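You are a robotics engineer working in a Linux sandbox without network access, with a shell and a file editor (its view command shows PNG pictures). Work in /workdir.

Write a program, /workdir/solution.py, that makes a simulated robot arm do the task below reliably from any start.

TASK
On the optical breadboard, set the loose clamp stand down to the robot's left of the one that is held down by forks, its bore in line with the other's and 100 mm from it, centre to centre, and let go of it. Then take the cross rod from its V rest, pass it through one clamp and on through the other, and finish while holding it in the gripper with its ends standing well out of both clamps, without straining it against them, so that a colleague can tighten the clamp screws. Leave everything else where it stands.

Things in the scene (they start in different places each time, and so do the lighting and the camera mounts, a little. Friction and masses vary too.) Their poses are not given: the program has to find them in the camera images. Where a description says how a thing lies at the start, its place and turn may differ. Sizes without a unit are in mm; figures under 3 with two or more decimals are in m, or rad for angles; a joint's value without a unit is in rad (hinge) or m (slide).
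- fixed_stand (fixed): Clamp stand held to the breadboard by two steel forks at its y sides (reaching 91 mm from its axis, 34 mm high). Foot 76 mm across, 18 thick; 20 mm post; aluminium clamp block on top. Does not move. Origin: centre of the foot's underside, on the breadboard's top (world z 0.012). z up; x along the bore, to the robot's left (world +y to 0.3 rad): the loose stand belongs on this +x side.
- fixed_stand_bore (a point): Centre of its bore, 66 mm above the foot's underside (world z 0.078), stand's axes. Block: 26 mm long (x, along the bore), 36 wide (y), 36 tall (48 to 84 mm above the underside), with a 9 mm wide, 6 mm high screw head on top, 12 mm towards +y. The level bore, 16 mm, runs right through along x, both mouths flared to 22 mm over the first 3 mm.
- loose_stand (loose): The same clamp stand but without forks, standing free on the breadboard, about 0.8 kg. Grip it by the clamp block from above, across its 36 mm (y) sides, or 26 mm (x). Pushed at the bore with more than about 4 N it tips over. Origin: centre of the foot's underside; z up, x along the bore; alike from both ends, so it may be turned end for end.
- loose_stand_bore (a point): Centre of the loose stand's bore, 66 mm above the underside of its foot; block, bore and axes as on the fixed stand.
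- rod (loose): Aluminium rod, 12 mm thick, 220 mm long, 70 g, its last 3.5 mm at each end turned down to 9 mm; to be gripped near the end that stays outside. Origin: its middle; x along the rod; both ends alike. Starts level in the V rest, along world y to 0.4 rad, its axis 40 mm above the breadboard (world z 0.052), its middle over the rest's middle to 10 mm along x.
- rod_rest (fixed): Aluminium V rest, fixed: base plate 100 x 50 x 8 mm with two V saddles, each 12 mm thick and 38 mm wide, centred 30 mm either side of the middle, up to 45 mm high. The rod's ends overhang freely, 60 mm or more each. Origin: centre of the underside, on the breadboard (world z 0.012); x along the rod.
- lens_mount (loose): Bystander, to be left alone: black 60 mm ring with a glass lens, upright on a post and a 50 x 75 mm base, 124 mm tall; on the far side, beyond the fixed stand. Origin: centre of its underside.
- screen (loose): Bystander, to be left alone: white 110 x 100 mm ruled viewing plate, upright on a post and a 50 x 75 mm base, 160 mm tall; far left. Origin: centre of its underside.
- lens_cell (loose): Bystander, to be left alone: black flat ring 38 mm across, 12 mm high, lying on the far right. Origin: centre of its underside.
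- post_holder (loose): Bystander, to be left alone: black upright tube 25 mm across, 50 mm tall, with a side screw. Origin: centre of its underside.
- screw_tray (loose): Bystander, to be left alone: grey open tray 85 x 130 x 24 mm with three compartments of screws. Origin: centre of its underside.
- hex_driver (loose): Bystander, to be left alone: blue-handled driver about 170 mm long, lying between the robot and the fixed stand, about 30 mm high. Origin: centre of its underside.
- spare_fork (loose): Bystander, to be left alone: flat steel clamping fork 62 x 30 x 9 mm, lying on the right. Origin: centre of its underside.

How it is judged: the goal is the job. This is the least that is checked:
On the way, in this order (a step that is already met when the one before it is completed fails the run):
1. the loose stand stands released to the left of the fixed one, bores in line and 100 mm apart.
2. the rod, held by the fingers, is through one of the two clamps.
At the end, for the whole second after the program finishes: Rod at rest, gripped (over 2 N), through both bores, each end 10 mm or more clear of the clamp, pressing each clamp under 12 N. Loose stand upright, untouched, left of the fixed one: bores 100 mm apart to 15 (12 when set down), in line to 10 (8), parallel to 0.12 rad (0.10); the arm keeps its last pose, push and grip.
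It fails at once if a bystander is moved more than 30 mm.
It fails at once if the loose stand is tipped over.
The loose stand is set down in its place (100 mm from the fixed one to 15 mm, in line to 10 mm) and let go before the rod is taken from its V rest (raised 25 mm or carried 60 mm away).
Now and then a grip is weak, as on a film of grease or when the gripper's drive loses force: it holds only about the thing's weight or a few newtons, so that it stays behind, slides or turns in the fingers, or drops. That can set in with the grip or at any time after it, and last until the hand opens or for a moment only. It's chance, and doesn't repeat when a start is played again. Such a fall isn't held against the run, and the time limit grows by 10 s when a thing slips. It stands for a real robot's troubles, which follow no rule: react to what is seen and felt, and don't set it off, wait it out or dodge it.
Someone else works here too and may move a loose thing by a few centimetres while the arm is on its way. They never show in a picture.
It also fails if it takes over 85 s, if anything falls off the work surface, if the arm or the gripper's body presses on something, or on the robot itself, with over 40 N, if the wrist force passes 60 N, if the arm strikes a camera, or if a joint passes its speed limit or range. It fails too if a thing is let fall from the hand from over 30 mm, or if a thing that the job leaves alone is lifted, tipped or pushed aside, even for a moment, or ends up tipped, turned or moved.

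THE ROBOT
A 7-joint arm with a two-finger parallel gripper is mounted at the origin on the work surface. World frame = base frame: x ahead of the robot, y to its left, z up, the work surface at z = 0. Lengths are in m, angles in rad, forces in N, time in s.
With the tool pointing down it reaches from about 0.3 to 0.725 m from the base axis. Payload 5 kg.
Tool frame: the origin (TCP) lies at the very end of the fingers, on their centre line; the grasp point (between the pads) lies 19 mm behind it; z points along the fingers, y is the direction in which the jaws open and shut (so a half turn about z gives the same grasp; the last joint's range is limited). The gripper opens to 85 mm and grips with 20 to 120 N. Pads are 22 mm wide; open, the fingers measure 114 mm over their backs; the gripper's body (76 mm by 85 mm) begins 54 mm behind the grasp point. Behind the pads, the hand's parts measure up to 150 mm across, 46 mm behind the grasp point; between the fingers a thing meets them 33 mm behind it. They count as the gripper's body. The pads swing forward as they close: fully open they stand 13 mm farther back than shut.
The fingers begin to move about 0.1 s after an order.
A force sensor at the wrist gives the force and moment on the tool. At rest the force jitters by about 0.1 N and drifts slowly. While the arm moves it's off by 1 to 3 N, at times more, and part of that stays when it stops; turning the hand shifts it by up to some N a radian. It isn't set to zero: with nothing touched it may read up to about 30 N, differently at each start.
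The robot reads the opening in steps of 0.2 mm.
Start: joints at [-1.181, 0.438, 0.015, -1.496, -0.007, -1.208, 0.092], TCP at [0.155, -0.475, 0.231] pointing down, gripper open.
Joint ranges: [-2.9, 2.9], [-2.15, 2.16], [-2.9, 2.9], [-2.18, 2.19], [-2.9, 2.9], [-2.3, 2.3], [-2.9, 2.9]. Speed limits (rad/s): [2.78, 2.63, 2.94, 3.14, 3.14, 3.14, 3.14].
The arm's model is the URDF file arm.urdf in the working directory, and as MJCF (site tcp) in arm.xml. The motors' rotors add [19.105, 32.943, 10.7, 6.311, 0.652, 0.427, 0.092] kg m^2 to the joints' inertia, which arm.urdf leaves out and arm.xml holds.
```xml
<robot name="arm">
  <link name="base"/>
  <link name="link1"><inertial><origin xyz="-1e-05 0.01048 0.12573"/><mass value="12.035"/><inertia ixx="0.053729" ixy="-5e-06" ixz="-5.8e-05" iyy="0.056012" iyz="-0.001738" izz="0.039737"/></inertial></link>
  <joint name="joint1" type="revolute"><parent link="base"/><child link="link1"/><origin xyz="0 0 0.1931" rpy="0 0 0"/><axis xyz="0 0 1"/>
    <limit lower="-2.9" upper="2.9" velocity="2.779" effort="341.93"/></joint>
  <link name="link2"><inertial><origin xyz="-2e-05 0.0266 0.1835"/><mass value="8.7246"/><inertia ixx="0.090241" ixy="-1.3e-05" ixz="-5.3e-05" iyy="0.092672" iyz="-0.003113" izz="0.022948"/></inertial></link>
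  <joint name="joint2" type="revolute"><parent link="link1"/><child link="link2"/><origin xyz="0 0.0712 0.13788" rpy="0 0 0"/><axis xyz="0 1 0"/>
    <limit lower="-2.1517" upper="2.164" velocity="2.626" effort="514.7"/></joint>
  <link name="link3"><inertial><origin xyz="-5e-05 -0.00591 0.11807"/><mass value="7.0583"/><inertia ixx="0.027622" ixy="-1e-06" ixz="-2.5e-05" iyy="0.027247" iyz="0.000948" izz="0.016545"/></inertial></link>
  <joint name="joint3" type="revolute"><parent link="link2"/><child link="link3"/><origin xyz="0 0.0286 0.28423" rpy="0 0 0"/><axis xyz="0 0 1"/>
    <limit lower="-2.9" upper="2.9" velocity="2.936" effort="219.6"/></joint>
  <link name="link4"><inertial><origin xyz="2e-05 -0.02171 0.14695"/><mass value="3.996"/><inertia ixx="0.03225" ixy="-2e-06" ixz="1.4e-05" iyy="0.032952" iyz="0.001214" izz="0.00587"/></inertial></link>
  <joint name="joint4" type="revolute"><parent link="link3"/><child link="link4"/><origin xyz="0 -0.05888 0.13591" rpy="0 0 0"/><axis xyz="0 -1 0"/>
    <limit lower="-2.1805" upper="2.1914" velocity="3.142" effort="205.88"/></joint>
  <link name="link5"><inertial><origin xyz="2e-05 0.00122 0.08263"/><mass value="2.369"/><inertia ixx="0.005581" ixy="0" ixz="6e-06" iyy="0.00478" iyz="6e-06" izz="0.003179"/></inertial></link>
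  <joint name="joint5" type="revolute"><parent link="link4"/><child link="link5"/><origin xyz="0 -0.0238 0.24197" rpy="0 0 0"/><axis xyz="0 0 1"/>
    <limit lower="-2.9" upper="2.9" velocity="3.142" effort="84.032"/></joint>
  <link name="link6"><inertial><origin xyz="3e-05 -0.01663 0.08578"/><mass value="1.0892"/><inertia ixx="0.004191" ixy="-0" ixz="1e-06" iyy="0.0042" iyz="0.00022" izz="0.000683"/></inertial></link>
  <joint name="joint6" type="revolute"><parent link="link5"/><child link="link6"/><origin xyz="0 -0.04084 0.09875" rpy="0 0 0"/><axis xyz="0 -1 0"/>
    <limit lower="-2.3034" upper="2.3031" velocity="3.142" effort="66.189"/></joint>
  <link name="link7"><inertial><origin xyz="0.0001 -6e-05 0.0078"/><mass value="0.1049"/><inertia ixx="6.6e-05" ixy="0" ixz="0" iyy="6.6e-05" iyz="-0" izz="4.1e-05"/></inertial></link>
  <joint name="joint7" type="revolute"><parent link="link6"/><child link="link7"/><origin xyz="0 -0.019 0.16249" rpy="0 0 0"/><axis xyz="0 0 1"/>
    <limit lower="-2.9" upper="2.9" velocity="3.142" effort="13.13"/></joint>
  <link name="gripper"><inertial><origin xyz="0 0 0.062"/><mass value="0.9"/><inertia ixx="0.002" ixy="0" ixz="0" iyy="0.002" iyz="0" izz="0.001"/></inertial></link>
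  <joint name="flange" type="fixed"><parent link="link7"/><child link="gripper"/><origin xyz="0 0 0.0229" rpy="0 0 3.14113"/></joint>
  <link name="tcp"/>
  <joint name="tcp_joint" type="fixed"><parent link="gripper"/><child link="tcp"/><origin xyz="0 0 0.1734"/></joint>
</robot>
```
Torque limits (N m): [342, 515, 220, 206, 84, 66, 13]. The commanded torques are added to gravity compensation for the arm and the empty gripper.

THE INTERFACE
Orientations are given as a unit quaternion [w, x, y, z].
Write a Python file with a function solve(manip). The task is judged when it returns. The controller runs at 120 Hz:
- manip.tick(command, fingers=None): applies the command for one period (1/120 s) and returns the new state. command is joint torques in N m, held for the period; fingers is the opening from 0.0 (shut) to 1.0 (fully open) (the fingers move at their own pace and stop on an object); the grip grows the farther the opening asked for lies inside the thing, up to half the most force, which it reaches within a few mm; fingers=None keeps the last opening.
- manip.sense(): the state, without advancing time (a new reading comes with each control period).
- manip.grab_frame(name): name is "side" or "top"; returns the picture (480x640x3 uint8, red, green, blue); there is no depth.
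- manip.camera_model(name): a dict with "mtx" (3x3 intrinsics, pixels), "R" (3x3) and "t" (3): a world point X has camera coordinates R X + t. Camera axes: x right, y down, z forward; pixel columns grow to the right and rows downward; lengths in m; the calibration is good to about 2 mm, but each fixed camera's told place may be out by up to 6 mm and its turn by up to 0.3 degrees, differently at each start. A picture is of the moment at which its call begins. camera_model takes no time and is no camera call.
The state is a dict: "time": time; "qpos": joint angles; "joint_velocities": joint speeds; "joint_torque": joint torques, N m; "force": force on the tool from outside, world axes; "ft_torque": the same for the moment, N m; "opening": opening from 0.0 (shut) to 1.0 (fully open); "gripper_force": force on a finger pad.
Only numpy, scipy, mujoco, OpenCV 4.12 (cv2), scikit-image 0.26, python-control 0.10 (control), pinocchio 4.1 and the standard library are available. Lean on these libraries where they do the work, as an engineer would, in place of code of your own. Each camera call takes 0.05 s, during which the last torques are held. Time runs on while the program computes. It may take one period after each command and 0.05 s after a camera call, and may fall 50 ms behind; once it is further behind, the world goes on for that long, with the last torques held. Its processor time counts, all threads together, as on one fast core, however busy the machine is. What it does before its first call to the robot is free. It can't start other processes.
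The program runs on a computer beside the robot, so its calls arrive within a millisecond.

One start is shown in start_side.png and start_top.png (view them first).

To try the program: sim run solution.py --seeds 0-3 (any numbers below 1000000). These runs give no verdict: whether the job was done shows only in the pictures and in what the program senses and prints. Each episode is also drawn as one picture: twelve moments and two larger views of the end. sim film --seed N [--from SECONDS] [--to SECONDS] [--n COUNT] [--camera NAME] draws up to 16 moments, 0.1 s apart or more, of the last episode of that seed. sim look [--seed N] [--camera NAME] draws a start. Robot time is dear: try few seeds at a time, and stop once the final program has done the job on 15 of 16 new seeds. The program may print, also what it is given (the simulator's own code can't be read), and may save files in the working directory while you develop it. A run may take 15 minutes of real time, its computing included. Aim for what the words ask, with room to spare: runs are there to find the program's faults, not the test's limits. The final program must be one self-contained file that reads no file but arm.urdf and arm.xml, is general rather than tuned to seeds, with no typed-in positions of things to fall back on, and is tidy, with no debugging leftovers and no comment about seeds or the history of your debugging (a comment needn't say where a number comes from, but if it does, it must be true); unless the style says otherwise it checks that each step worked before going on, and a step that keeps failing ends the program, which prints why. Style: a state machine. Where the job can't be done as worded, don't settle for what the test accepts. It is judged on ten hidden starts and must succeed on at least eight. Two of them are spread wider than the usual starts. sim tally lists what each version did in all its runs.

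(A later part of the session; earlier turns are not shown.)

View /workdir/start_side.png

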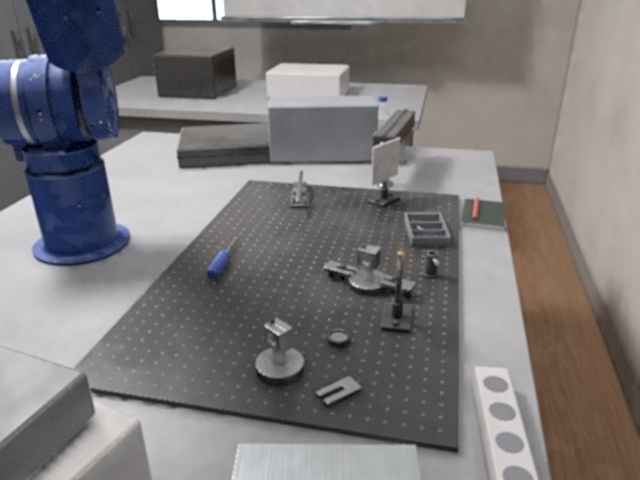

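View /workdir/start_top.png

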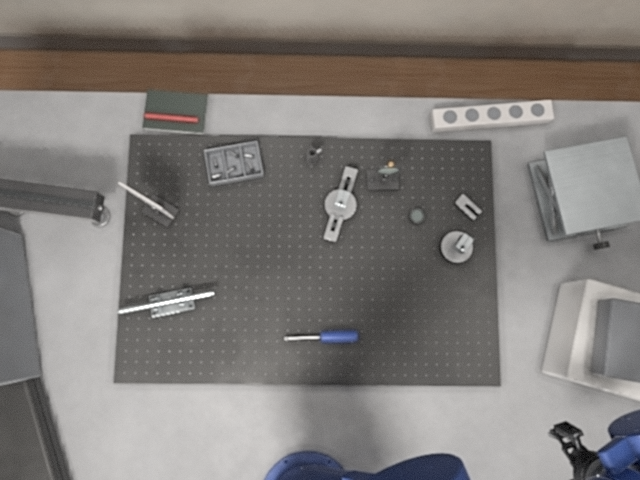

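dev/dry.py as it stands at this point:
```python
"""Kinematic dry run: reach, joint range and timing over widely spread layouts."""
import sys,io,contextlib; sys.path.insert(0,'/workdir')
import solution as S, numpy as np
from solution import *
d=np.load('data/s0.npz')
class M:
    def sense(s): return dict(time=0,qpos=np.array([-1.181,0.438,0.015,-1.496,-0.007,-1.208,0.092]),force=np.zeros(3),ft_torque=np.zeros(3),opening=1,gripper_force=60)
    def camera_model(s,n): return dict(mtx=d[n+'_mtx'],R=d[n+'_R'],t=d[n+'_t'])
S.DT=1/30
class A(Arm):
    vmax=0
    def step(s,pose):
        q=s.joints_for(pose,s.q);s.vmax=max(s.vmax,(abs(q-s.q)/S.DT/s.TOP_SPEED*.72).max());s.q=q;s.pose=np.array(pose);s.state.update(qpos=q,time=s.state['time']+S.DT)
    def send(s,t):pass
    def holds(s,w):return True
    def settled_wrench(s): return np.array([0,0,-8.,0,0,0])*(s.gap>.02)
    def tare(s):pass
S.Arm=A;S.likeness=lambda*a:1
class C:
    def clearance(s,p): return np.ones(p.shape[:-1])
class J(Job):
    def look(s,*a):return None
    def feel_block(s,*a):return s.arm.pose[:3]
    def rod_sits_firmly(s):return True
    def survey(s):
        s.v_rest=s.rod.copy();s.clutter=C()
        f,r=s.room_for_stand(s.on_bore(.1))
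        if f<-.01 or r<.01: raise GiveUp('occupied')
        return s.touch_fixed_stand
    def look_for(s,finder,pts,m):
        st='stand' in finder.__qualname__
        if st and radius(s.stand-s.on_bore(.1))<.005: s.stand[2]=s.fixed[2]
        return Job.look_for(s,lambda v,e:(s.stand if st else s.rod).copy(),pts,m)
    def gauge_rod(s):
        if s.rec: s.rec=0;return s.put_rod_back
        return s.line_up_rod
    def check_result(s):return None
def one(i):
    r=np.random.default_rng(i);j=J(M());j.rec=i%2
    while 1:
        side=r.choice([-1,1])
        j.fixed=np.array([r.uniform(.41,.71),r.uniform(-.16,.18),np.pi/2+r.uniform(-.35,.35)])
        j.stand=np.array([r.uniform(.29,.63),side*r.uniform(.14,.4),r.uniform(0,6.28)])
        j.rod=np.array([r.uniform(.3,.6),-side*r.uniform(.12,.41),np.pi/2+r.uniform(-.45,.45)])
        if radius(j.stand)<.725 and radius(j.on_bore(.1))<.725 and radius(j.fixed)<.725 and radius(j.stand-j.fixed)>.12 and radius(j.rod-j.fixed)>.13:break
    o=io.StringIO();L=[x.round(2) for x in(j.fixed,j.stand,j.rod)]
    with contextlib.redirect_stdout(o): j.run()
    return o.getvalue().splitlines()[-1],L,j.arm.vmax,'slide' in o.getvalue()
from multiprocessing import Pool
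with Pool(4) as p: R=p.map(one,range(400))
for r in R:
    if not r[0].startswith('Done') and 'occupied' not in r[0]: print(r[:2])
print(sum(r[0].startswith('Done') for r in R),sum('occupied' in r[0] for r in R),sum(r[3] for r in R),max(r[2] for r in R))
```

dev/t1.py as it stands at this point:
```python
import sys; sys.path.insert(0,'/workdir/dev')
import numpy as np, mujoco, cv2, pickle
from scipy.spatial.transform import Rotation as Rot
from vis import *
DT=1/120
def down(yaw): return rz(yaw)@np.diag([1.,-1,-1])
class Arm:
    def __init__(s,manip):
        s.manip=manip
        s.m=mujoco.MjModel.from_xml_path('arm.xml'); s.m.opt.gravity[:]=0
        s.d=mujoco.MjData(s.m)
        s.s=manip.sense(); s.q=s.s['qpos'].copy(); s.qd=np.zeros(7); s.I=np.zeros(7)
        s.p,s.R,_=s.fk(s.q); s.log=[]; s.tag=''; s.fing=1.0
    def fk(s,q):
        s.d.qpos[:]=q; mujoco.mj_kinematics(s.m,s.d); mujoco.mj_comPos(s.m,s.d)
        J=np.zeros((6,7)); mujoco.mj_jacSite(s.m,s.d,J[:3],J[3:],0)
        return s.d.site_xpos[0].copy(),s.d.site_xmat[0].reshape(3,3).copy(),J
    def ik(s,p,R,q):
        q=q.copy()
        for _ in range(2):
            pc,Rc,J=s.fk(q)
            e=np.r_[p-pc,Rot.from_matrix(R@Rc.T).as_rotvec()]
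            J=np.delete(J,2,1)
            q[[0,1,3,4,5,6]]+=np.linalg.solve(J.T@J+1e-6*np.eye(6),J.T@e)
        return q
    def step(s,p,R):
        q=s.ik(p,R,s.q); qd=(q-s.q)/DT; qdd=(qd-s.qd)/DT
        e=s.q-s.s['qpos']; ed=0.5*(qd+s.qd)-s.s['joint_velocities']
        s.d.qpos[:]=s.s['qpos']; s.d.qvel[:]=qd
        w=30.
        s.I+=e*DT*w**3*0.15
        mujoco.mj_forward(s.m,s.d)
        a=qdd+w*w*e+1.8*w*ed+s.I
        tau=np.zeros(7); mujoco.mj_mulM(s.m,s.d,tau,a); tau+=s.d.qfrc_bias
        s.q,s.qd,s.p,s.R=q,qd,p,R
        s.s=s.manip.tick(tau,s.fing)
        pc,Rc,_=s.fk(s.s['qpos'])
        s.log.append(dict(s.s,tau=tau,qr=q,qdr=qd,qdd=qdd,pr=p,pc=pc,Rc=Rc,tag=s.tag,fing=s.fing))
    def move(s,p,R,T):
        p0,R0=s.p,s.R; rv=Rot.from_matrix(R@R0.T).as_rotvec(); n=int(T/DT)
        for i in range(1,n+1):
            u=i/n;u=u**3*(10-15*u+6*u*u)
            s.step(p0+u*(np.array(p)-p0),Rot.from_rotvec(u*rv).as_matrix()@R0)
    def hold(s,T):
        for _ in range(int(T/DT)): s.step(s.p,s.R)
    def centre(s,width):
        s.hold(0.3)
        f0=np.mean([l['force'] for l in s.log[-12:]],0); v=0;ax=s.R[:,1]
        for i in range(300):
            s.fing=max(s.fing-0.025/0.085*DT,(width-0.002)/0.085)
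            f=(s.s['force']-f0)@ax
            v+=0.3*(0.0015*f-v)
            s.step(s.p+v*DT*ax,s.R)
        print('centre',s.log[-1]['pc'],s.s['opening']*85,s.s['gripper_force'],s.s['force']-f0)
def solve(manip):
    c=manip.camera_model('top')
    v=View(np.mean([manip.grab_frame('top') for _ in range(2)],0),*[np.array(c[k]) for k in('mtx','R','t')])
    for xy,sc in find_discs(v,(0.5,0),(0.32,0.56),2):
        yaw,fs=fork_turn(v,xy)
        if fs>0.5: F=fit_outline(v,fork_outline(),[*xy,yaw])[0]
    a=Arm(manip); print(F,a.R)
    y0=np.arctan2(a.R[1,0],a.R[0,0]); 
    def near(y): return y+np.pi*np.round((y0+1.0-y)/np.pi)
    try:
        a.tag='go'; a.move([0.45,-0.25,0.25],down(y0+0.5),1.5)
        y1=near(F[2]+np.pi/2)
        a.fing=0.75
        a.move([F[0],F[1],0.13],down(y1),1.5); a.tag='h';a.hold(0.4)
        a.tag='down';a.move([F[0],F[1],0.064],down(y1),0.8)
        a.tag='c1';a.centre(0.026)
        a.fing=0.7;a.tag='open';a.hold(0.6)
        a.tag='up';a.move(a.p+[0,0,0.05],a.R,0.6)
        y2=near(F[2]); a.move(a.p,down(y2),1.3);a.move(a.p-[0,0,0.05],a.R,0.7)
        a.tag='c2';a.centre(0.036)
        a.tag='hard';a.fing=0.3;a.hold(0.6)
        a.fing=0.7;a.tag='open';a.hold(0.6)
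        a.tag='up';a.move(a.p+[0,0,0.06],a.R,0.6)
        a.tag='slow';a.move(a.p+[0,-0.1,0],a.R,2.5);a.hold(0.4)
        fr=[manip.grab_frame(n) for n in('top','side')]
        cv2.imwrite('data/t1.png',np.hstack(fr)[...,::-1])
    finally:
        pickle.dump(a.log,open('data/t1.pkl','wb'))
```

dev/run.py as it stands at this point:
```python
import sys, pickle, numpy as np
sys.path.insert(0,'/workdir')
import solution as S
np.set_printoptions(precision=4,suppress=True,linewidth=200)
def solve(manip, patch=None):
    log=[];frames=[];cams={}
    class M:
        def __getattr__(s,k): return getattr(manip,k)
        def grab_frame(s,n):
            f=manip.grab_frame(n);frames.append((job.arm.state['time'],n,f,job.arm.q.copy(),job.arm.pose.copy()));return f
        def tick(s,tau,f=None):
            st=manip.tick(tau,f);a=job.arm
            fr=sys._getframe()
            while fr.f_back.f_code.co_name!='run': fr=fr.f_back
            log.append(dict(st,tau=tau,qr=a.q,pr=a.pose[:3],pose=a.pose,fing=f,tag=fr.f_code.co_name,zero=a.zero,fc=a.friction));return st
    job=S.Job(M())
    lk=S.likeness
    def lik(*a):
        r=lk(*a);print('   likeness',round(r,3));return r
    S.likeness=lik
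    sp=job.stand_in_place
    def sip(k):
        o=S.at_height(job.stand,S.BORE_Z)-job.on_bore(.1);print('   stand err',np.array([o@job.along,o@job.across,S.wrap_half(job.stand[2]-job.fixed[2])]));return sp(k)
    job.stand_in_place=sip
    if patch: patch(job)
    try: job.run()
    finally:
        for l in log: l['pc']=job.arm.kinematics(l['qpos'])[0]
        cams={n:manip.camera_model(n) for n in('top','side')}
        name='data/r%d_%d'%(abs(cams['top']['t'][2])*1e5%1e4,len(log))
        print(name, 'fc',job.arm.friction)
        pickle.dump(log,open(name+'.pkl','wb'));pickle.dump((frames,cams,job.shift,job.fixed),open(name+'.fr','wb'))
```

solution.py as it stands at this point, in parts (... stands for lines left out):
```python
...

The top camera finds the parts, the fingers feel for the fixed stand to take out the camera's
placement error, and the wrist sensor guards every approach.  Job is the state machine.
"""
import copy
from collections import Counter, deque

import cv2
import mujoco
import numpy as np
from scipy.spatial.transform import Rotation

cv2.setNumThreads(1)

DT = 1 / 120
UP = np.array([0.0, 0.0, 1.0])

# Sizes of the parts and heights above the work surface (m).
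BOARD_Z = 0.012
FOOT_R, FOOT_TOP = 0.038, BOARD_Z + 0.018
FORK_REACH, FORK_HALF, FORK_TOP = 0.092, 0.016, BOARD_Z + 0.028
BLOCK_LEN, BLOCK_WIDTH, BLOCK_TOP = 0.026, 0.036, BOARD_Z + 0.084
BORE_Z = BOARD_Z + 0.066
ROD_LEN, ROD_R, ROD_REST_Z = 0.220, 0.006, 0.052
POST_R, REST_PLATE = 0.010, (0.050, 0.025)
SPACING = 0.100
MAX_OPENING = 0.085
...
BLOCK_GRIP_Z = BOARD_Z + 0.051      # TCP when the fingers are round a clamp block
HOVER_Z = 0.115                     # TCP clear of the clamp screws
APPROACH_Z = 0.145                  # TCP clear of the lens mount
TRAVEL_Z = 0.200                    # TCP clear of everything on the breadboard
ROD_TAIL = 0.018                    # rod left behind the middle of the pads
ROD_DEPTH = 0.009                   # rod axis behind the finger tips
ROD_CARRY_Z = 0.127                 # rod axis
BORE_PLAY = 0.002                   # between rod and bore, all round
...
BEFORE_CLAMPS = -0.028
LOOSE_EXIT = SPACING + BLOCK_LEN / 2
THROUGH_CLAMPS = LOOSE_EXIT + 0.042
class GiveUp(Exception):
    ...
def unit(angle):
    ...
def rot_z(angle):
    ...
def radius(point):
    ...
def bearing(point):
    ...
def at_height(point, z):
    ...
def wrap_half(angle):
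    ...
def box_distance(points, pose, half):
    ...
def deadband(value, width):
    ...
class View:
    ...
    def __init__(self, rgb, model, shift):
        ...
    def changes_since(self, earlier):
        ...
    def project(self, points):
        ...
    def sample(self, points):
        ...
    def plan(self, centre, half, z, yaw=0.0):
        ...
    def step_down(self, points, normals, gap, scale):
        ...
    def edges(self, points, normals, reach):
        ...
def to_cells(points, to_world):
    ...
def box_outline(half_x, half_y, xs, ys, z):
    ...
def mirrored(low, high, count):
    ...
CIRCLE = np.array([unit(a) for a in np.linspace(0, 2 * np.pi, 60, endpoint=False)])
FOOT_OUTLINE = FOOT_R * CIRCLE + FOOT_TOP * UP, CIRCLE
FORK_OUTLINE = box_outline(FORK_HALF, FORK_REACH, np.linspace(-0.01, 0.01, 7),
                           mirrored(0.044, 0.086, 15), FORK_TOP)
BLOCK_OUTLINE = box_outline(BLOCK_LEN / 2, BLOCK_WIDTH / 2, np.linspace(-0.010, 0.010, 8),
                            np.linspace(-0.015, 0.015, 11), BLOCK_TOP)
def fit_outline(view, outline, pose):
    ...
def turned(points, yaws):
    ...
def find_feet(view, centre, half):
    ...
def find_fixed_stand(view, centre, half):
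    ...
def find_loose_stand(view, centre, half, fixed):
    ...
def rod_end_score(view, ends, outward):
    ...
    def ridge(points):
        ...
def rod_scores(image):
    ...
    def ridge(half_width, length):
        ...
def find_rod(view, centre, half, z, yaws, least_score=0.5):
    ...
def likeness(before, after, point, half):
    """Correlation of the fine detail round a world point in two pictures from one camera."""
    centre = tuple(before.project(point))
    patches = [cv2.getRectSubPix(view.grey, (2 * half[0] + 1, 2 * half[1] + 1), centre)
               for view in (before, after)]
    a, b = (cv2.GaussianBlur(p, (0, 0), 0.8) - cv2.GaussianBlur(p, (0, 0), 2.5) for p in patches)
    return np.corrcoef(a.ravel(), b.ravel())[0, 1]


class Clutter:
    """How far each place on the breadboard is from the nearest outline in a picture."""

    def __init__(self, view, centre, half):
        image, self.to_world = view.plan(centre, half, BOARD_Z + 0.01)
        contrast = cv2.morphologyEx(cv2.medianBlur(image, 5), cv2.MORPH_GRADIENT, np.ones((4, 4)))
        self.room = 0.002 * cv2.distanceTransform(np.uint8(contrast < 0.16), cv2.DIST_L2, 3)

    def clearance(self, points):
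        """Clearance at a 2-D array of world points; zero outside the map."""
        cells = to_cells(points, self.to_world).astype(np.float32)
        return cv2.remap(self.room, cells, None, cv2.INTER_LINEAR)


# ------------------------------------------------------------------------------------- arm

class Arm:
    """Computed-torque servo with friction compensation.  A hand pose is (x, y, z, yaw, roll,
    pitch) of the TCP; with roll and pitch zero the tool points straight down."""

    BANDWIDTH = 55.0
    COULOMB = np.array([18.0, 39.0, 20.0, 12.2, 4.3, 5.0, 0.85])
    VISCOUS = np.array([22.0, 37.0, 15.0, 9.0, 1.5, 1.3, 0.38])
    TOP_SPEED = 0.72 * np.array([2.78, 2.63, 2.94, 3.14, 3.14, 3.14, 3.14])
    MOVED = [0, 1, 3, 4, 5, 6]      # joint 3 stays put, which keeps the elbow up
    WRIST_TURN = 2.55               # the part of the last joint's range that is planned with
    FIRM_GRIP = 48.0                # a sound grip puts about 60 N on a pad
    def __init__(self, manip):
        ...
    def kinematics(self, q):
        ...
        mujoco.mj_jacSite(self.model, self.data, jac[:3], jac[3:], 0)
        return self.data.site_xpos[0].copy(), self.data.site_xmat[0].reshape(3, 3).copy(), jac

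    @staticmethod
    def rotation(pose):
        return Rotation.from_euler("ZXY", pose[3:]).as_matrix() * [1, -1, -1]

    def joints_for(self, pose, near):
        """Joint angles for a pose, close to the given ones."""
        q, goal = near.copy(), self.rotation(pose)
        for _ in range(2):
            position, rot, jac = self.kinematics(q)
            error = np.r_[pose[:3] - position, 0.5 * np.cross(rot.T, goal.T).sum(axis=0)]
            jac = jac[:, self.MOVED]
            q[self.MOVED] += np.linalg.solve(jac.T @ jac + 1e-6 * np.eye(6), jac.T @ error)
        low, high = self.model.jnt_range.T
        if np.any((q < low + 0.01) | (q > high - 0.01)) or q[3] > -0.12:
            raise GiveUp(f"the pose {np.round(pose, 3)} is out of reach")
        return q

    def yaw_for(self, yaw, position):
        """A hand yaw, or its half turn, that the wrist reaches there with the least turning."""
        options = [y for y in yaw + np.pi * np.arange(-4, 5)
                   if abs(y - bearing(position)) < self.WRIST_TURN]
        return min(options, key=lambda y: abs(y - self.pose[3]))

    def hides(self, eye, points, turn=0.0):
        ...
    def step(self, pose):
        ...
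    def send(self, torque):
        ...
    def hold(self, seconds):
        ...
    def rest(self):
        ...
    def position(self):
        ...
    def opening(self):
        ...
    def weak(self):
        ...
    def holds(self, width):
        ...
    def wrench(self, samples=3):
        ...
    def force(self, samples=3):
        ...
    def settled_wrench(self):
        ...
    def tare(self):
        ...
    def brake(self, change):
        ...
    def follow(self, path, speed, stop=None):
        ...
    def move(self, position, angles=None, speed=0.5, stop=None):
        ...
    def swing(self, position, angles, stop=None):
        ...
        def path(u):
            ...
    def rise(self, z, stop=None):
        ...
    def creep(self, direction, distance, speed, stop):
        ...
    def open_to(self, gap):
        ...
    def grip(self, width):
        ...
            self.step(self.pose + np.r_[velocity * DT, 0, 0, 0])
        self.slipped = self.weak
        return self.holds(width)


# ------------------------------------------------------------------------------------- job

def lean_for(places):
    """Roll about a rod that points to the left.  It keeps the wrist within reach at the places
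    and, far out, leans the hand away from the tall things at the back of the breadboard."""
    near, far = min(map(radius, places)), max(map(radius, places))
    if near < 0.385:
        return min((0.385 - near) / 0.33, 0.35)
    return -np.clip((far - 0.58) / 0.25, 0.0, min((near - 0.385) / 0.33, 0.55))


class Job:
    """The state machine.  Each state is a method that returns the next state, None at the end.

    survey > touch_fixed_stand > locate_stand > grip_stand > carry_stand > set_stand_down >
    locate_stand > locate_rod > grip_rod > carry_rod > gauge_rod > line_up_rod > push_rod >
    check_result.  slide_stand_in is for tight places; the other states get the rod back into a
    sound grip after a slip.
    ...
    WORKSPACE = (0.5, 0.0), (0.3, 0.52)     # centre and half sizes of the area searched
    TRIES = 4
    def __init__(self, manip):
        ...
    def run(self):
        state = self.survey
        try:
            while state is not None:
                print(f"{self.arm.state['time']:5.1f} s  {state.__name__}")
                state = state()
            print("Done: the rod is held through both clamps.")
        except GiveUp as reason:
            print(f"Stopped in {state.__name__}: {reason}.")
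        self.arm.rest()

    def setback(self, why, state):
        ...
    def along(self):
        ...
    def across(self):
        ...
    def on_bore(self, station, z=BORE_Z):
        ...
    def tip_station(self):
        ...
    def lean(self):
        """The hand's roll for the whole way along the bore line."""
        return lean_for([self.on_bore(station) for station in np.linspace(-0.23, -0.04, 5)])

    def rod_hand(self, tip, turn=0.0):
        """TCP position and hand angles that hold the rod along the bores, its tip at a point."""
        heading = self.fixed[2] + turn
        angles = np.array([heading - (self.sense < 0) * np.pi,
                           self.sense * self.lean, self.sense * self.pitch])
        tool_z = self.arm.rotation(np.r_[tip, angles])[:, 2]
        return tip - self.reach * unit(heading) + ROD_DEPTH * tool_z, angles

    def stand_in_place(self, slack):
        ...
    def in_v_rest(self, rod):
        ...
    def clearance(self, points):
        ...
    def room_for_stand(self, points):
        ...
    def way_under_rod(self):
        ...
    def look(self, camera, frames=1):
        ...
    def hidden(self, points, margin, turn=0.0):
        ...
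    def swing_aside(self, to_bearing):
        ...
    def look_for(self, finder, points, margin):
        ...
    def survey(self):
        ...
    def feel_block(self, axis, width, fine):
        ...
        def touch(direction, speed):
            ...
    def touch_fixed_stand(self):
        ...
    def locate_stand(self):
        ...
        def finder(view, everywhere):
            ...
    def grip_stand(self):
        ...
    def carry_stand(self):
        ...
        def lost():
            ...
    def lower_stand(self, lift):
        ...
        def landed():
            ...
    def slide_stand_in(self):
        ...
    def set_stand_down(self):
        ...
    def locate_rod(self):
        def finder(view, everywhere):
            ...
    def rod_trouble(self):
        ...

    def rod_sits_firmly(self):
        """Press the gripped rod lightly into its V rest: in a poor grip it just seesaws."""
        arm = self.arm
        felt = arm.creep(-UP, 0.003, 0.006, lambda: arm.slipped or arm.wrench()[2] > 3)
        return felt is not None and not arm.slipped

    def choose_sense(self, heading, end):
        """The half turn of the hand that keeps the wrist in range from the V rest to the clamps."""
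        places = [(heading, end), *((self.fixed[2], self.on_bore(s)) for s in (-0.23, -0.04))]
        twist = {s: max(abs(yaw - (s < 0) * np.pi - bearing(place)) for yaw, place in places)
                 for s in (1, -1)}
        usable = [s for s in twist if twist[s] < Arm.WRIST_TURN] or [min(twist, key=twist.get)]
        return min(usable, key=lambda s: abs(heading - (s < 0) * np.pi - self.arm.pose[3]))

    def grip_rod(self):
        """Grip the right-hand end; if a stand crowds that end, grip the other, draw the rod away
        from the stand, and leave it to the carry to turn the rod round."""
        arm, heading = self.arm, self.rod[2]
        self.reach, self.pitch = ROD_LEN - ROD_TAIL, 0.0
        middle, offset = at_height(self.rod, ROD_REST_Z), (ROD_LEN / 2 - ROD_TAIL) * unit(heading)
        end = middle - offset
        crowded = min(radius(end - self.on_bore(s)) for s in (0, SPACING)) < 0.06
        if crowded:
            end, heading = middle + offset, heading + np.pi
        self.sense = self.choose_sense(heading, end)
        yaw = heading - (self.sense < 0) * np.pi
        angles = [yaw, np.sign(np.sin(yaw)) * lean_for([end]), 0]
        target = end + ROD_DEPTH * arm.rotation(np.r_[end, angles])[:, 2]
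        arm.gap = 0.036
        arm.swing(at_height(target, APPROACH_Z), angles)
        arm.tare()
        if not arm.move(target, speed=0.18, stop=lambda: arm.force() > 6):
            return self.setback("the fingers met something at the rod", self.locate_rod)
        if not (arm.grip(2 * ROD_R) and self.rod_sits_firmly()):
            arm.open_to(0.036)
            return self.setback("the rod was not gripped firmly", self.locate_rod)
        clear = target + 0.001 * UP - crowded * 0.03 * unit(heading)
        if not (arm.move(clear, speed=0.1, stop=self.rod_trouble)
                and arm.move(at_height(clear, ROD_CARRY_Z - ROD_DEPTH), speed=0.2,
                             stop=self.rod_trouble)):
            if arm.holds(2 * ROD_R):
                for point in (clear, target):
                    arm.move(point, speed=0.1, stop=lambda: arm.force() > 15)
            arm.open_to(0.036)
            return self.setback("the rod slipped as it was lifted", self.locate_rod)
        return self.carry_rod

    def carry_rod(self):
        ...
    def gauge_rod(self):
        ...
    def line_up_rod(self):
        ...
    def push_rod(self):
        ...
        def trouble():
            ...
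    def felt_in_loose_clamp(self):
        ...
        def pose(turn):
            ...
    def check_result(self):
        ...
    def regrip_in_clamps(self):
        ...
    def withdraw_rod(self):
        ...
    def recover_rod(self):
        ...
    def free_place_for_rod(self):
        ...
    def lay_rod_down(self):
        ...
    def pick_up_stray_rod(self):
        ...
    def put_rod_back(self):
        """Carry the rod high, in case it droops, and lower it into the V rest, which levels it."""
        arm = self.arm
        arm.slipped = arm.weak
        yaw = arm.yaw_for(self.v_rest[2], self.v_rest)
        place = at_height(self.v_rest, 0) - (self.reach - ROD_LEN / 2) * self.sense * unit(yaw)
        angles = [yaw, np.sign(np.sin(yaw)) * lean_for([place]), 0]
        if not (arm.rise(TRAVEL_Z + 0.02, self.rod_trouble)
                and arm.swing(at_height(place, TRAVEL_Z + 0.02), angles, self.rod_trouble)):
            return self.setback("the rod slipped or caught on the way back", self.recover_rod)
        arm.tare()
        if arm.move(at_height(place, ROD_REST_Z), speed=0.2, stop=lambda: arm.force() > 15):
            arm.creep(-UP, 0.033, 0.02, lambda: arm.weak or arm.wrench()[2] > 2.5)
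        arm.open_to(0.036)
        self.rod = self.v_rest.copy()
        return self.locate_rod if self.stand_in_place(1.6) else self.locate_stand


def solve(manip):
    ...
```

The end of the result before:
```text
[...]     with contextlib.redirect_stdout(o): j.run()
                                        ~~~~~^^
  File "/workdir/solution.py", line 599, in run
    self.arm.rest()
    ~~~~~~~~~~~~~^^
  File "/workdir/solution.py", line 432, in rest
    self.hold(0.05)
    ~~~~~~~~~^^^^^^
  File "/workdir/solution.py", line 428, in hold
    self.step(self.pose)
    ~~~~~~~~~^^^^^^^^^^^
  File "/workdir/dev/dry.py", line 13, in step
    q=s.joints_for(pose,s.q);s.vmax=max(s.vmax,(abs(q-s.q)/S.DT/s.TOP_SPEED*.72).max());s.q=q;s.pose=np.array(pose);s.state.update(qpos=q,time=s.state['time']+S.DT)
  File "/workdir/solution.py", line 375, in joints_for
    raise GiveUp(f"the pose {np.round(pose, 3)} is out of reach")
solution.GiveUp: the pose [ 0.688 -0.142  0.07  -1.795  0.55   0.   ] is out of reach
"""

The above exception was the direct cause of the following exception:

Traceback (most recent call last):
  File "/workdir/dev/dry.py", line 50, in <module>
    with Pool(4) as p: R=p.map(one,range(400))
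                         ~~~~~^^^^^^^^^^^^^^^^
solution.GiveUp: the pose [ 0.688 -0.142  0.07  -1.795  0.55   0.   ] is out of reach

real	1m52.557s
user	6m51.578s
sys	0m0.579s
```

```bash
cd /workdir; python - <<'E'
s=open('solution.py').read()
a='''            print(f"Stopped in {state.__name__}: {reason}.")
        self.arm.rest()
'''
assert a in s
s=s.replace(a,'''            print(f"Stopped in {state.__name__}: {reason}.")
        self.arm.send(np.zeros(7))
''')
open('solution.py','w').write(s)
s=open('dev/dry.py').read()
s=s.replace("'slide' in o.getvalue()","'slide' in o.getvalue(),j.arm.q.round(2),j.arm.q6,j.arm.q7").replace("print(r[:2])","print(r[0],*r[1],r[4])").replace("range(400)","range(300)")
s=s.replace("    vmax=0","    vmax=0;q6=-9;q7=0").replace("s.q=q;","s.q=q;s.q6=max(s.q6,q[5]);s.q7=max(s.q7,abs(q[6]));")
s+="print(np.sort([r[5] for r in R])[-20:].round(2),np.sort([r[6] for r in R])[-20:].round(2),np.sort([r[2] for r in R])[-10:].round(2))\n"
open('dev/dry.py','w').write(s)
E
time OMP_NUM_THREADS=1 python dev/dry.py
```

```text
Stopped in put_rod_back: the pose [ 0.609 -0.441  0.024  1.681 -0.55   0.   ] is out of reach. [ 0.5  -0.07  1.4 ] [0.44 0.27 3.48] [ 0.6  -0.35  1.68] [-0.79  1.02  0.02 -1.13  0.64 -0.73 -2.89]
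Stopped in grip_stand: the pose [ 0.291  0.19   0.087 -0.061  0.     0.   ] is out of reach. [ 0.41 -0.09  1.48] [0.29 0.19 6.22] [ 0.54 -0.16  1.32] [ 0.69  0.35  0.02 -2.17 -0.01 -0.62  0.77]
Stopped in grip_stand: the pose [ 0.323 -0.14   0.072 -0.295  0.     0.   ] is out of reach. [0.55 0.16 1.88] [ 0.32 -0.14  2.85] [0.57 0.36 1.93] [-0.3   0.4   0.02 -2.17 -0.01 -0.57  0.02]
Stopped in grip_stand: the pose [0.29  0.171 0.115 0.787 0.    0.   ] is out of reach. [0.59 0.03 1.8 ] [0.29 0.17 3.93] [ 0.42 -0.18  1.51] [ 0.65  0.21  0.02 -2.13 -0.   -0.8  -0.12]
Stopped in line_up_rod: the pose [ 0.635 -0.344  0.076  1.82  -0.55   0.   ] is out of reach. [ 0.57 -0.12  1.82] [0.42 0.39 2.42] [ 0.47 -0.39  1.13] [-0.67  0.85  0.02 -1.23  0.6  -0.79 -2.85]
Stopped in grip_stand: the pose [0.294 0.192 0.077 0.37  0.    0.   ] is out of reach. [0.65 0.05 1.38] [0.29 0.19 0.37] [ 0.38 -0.4   1.81] [ 0.69  0.38  0.02 -2.17 -0.01 -0.59  0.34]
Stopped in put_rod_back: the pose [ 0.546 -0.424  0.047  1.762 -0.445  0.   ] is out of reach. [0.67 0.12 1.87] [0.39 0.23 2.54] [ 0.53 -0.33  1.76] [-0.81  0.91  0.02 -1.25  0.51 -0.79 -2.89]
Stopped in grip_stand: the pose [ 0.294 -0.152  0.128 -0.756  0.     0.   ] is out of reach. [ 0.53 -0.11  1.82] [ 0.29 -0.15  2.39] [0.52 0.28 1.13] [-0.36  0.2   0.02 -2.15 -0.   -0.79  0.41]
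Stopped in grip_rod: the pose [ 0.623 -0.373  0.145  1.927 -0.55   0.   ] is out of reach. [ 0.43 -0.06  1.82] [0.34 0.22 2.79] [ 0.59 -0.29  1.93] [ 0.49  0.27  0.02 -1.85 -0.   -1.02 -1.61]
Stopped in grip_rod: the pose [ 0.616 -0.47   0.101  1.846 -0.55   0.   ] is out of reach. [ 0.45 -0.06  1.63] [0.38 0.39 4.65] [ 0.59 -0.38  1.85] [-0.83  0.99  0.02 -0.81  0.53 -1.13 -2.85]
286 4 6 7.254347274588487
[-0.23 -0.23 -0.23 -0.22 -0.22 -0.21 -0.21 -0.21 -0.21 -0.21 -0.21 -0.2
 -0.18 -0.18 -0.18 -0.18 -0.17 -0.17 -0.16 -0.01] [2.68 2.69 2.71 2.71 2.71 2.73 2.74 2.75 2.75 2.76 2.77 2.8  2.81 2.85
 2.85 2.85 2.85 2.89 2.89 2.89] [0.72 0.72 0.72 0.72 0.72 0.72 0.72 0.72 0.72 7.25]

real	1m26.861s
user	5m28.675s
sys	0m0.455s
```

```bash
cd /workdir; python - <<'E'
s=open('solution.py').read()
def rep(a,b,n=1):
    global s
    assert s.count(a)==n,a
    s=s.replace(a,b)
a=s.index("    def joints_for(");b=s.index("    def yaw_for(")
s=s[:a]+'''    def inverse(self, pose, near, iterations):
        q, goal = np.array(near), self.rotation(pose)
        for _ in range(iterations):
            position, rot, jac = self.kinematics(q)
            error = np.r_[pose[:3] - position, 0.5 * np.cross(rot.T, goal.T).sum(axis=0)]
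            jac = jac[:, self.MOVED]
            q[self.MOVED] += np.linalg.solve(jac.T @ jac + 1e-6 * np.eye(6), jac.T @ error)
        return q

    def joints_for(self, pose, near):
        """Joint angles for a pose: close to the given ones, in range, elbow and wrist bent."""
        q = self.inverse(pose, near, 2)
        low, high = self.model.jnt_range.T
        if np.any((q < low + 0.01) | (q > high - 0.01)) or max(q[3], q[5]) > -0.12:
            raise GiveUp(f"the pose {np.round(pose, 3)} is out of reach")
        return q

    def wrist_twist(self, position, angles):
        """How far from the middle of its range the last joint would stand at a pose."""
        guess = [bearing(position), 0.7, self.q[2], -1.4, 0.0, -1.0, bearing(position) - angles[0]]
        return abs(self.inverse(np.r_[position, angles], guess, 6)[6])

'''+s[b:]
rep("WRIST_TURN = 2.55  ","WRIST_TURN = 2.4   ")
a=s.index("def lean_for(");b=s.index("class Job:")
s=s[:a]+'''def hand_angles(heading, sense, lean, pitch=0.0):
    """Hand angles for a rod with that heading, pointing along (sense +1) or against the tool's x.
    The hand is rolled about the rod, with its top towards the base for a negative lean."""
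    yaw = heading - (sense < 0) * np.pi
    return np.array([yaw, np.sign(np.sin(yaw)) * lean, sense * pitch])


def lean_for(places, upright_to):
    """The lean that keeps the wrist within reach, and bent, with the hand at each of the places."""
    near, far = min(map(radius, places)), max(map(radius, places))
    if near < 0.385:
        return min((0.385 - near) / 0.33, 0.35)
    return -np.clip((far - upright_to) / 0.25, 0.0, min((near - 0.385) / 0.6, 0.45))


'''+s[b:]
rep('''        """The hand's roll for the whole way along the bore line."""
        return lean_for([self.on_bore(station) for station in np.linspace(-0.23, -0.04, 5)])
''','''        """For the whole way along the bore line; it starts early, to clear the lens mount."""
        return lean_for([self.on_bore(station) for station in np.linspace(-0.23, -0.04, 5)], 0.58)
''')
rep('''        angles = np.array([heading - (self.sense < 0) * np.pi,
                           self.sense * self.lean, self.sense * self.pitch])
''','''        angles = hand_angles(heading, self.sense, self.lean, self.pitch)
''')
a=s.index("    def choose_sense(");b=s.index("    def grip_rod(")
s=s[:a]+'''    def choose_sense(self, end, heading, lean):
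        """The half turn of the hand that keeps the wrist in range from the V rest to the clamps."""
        arm = self.arm
        stops = [(end, heading, lean),
                 *((self.on_bore(station), self.fixed[2], self.lean) for station in (-0.23, -0.04))]
        twist = {s: max(arm.wrist_twist(place, hand_angles(h, s, roll)) for place, h, roll in stops)
                 for s in (1, -1)}
        usable = [s for s in twist if twist[s] < Arm.WRIST_TURN] or [min(twist, key=twist.get)]
        return min(usable, key=lambda s: abs(hand_angles(heading, s, 0)[0] - arm.pose[3]))

'''+s[b:]
rep('''        self.sense = self.choose_sense(heading, end)
        yaw = heading - (self.sense < 0) * np.pi
        angles = [yaw, np.sign(np.sin(yaw)) * lean_for([end]), 0]
''','''        lean = lean_for([end], 0.68)
        arm.rest()
        self.sense = self.choose_sense(end, heading, lean)
        angles = hand_angles(heading, self.sense, lean)
''')
rep("angles = [yaw, np.sign(np.sin(yaw)) * lean_for([place]), 0]","angles = hand_angles(yaw, 1, lean_for([place], 0.66))")
open('solution.py','w').write(s)
E
awk 'length>100' solution.py; time OMP_NUM_THREADS=1 python dev/dry.py
```

```text
Stopped in grip_stand: the pose [ 0.291  0.19   0.087 -0.061  0.     0.   ] is out of reach. [ 0.41 -0.09  1.48] [0.29 0.19 6.22] [ 0.54 -0.16  1.32] [ 0.69  0.35  0.02 -2.17 -0.01 -0.62  0.77]
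Stopped in grip_stand: the pose [ 0.323 -0.14   0.072 -0.295  0.     0.   ] is out of reach. [0.55 0.16 1.88] [ 0.32 -0.14  2.85] [0.57 0.36 1.93] [-0.3   0.4   0.02 -2.17 -0.01 -0.57  0.02]
Stopped in grip_stand: the pose [0.29  0.171 0.115 0.787 0.    0.   ] is out of reach. [0.59 0.03 1.8 ] [0.29 0.17 3.93] [ 0.42 -0.18  1.51] [ 0.65  0.21  0.02 -2.13 -0.   -0.8  -0.12]
Stopped in grip_stand: the pose [0.294 0.192 0.077 0.37  0.    0.   ] is out of reach. [0.65 0.05 1.38] [0.29 0.19 0.37] [ 0.38 -0.4   1.81] [ 0.69  0.38  0.02 -2.17 -0.01 -0.59  0.34]
Stopped in grip_stand: the pose [ 0.294 -0.152  0.128 -0.756  0.     0.   ] is out of reach. [ 0.53 -0.11  1.82] [ 0.29 -0.15  2.39] [0.52 0.28 1.13] [-0.36  0.2   0.02 -2.15 -0.   -0.79  0.41]
291 4 6 0.7191682527394686
[-0.35 -0.35 -0.35 -0.35 -0.34 -0.34 -0.34 -0.34 -0.33 -0.33 -0.32 -0.31
 -0.31 -0.31 -0.31 -0.3  -0.29 -0.29 -0.29 -0.29] [2.35 2.36 2.36 2.37 2.37 2.37 2.38 2.38 2.38 2.38 2.38 2.39 2.39 2.39
 2.4  2.43 2.45 2.46 2.47 2.53] [0.72 0.72 0.72 0.72 0.72 0.72 0.72 0.72 0.72 0.72]

real	1m29.825s
user	5m38.056s
sys	0m0.591s
```

```bash
cd /workdir; python - <<'E'
s=open('dev/run.py').read()
s=s.replace("    try: job.run()\n","    first=[manip.grab_frame(n) for n in('top','side')]\n    try: job.run()\n")
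s=s.replace("        print(name,","""        import cv2
        last=[manip.grab_frame(n) for n in('top','side')]
        a,b=np.hstack(first).mean(2),np.hstack(last).mean(2)
        cv2.imwrite(name+'.png',np.dstack([b,b,a]).astype('u1'))
        print(name,""")
open('dev/run.py','w').write(s)
E
time sim run dev/run.py --seeds 118,105,102,125,107
```

```text
seed 118: ran (48.73 s, 0.79 s of it while the program computed)
  peaks (forces smoothed over 0.04 s; joint_speed as a share of its limit): {'wrist_N': 9.45, 'joint_speed': 0.71}; upsets: ['loose_stand was moved 15 mm at 1.6 s']
  printed:
      0.0 s  survey
      0.2 s  touch_fixed_stand
     11.9 s  locate_stand
       stand err [-0.3706  0.0578 -0.1999]
     12.8 s  grip_stand
       likeness 0.999
     17.9 s  carry_stand
     19.9 s  slide_stand_in
     24.1 s  set_stand_down
     25.4 s  locate_stand
       stand err [ 0.0002  0.0006 -0.0199]
     26.8 s  locate_rod
     27.6 s  grip_rod
     34.6 s  carry_rod
     37.0 s  gauge_rod
       stand err [ 0.0002  0.0005 -0.0199]
     38.9 s  line_up_rod
     40.2 s  push_rod
     45.5 s  check_result
    Done: the rod is held through both clamps.
    data/r2005_5500 fc [18.9834 40.3787 20.     12.6823  4.3374  5.1671  0.8895]
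seed 105: ran (80.06 s, 0.82 s of it while the program computed)
  peaks (forces smoothed over 0.04 s; joint_speed as a share of its limit): {'wrist_N': 10.69, 'joint_speed': 0.71}; upsets: ['loose_stand was moved 29 mm at 1.8 s']
  printed:
      0.0 s  survey
      0.2 s  touch_fixed_stand
     12.1 s  locate_stand
       stand err [-0.3755  0.0684 -0.2732]
     12.9 s  grip_stand
       likeness 0.992
     18.1 s  carry_stand
     20.1 s  set_stand_down
     23.7 s  locate_stand
       stand err [-0.0016 -0.0003 -0.0132]
     25.2 s  locate_rod
     26.2 s  grip_rod
     31.0 s  carry_rod
     32.8 s  gauge_rod
       stand err [-0.0016 -0.0003 -0.0132]
     34.6 s  line_up_rod
     36.0 s  push_rod
             the rod is blocked
     37.1 s  withdraw_rod
     37.6 s  carry_rod
     38.3 s  gauge_rod
       stand err [-0.0016 -0.0003 -0.0132]
     40.1 s  line_up_rod
     41.5 s  push_rod
             the rod is blocked
     42.6 s  withdraw_rod
     43.2 s  put_rod_back
       stand err [-0.0016 -0.0003 -0.0132]
     48.1 s  locate_rod
     49.8 s  grip_rod
     54.3 s  carry_rod
     56.2 s  gauge_rod
       stand err [-0.0016 -0.0003 -0.0132]
     58.0 s  line_up_rod
     59.3 s  push_rod
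             the rod is blocked
     60.5 s  withdraw_rod
     61.0 s  put_rod_back
       stand err [-0.0016 -0.0003 -0.0132]
     65.9 s  locate_rod
     67.6 s  grip_rod
     72.2 s  carry_rod
     74.0 s  gauge_rod
       stand err [-0.0016 -0.0004 -0.0132]
     75.8 s  line_up_rod
     77.1 s  push_rod
    Stopped in push_rod: the rod is blocked, 4 times.
    data/r8699_9214 fc [18.9884 40.7007 20.     12.7123  4.4559  5.3286  0.9042]
seed 102: ran (2.14 s, 0.42 s of it while the program computed)
  peaks (forces smoothed over 0.04 s; joint_speed as a share of its limit): {'wrist_N': 0.01, 'joint_speed': 0.0}
  printed:
      0.0 s  survey
    Stopped in survey: the V rest or its rod takes up the place meant for the loose stand.
    data/r2605_8 fc [18.   39.   20.   12.2   4.3   5.    0.85]
seed 125: ran (50.55 s, 0.57 s of it while the program computed)
  peaks (forces smoothed over 0.04 s; joint_speed as a share of its limit): {'wrist_N': 9.76, 'joint_speed': 0.71}; upsets: ['loose_stand was moved 32 mm at 1.6 s']
  printed:
      0.0 s  survey
      0.2 s  touch_fixed_stand
     12.0 s  locate_stand
       stand err [-0.3283  0.1197 -1.2615]
     12.8 s  grip_stand
       likeness 0.996
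     18.9 s  carry_stand
     20.8 s  set_stand_down
     24.4 s  locate_stand
       stand err [ 0.0007  0.0004 -0.0615]
     26.5 s  locate_rod
     27.5 s  grip_rod
             the rod was not gripped firmly
     31.8 s  locate_rod
     33.5 s  grip_rod
     38.1 s  carry_rod
     40.2 s  gauge_rod
       stand err [ 0.0005  0.0004 -0.0415]
     42.0 s  line_up_rod
     43.4 s  push_rod
     48.6 s  check_result
             the rod stands 36 mm out
    Done: the rod is held through both clamps.
    data/r1960_5722 fc [18.9993 39.2663 20.     12.6707  4.5701  5.4639  0.9153]
seed 107: ran (44.1 s, 0.54 s of it while the program computed)
  peaks (forces smoothed over 0.04 s; joint_speed as a share of its limit): {'wrist_N': 10.45, 'joint_speed': 0.71}
  printed:
      0.0 s  survey
      0.2 s  touch_fixed_stand
     12.5 s  locate_stand
       stand err [-0.4562  0.2011 -0.3927]
     13.3 s  grip_stand
       likeness 0.992
     18.7 s  carry_stand
     21.1 s  set_stand_down
     24.7 s  locate_stand
       stand err [-0.002   0.0001  0.0073]
     26.4 s  locate_rod
     27.4 s  grip_rod
     32.1 s  carry_rod
     33.8 s  gauge_rod
       stand err [-0.002  -0.     -0.0127]
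     35.6 s  line_up_rod
     36.9 s  push_rod
     42.2 s  check_result
             the rod stands 41 mm out
    Done: the rod is held through both clamps.
    data/r2527_4963 fc [18.5489 41.6696 20.     12.7523  4.5426  5.4156  0.9123]
seed 102 drawn, picture: /workdir/pics/film_69_102.png
seed 105 drawn, picture: /workdir/pics/film_69_105.png
seed 107 drawn, picture: /workdir/pics/film_69_107.png
seed 118 drawn, picture: /workdir/pics/film_69_118.png
seed 125 drawn, picture: /workdir/pics/film_69_125.png
5 run

real	4m20.549s
user	0m0.091s
sys	0m0.019s
```

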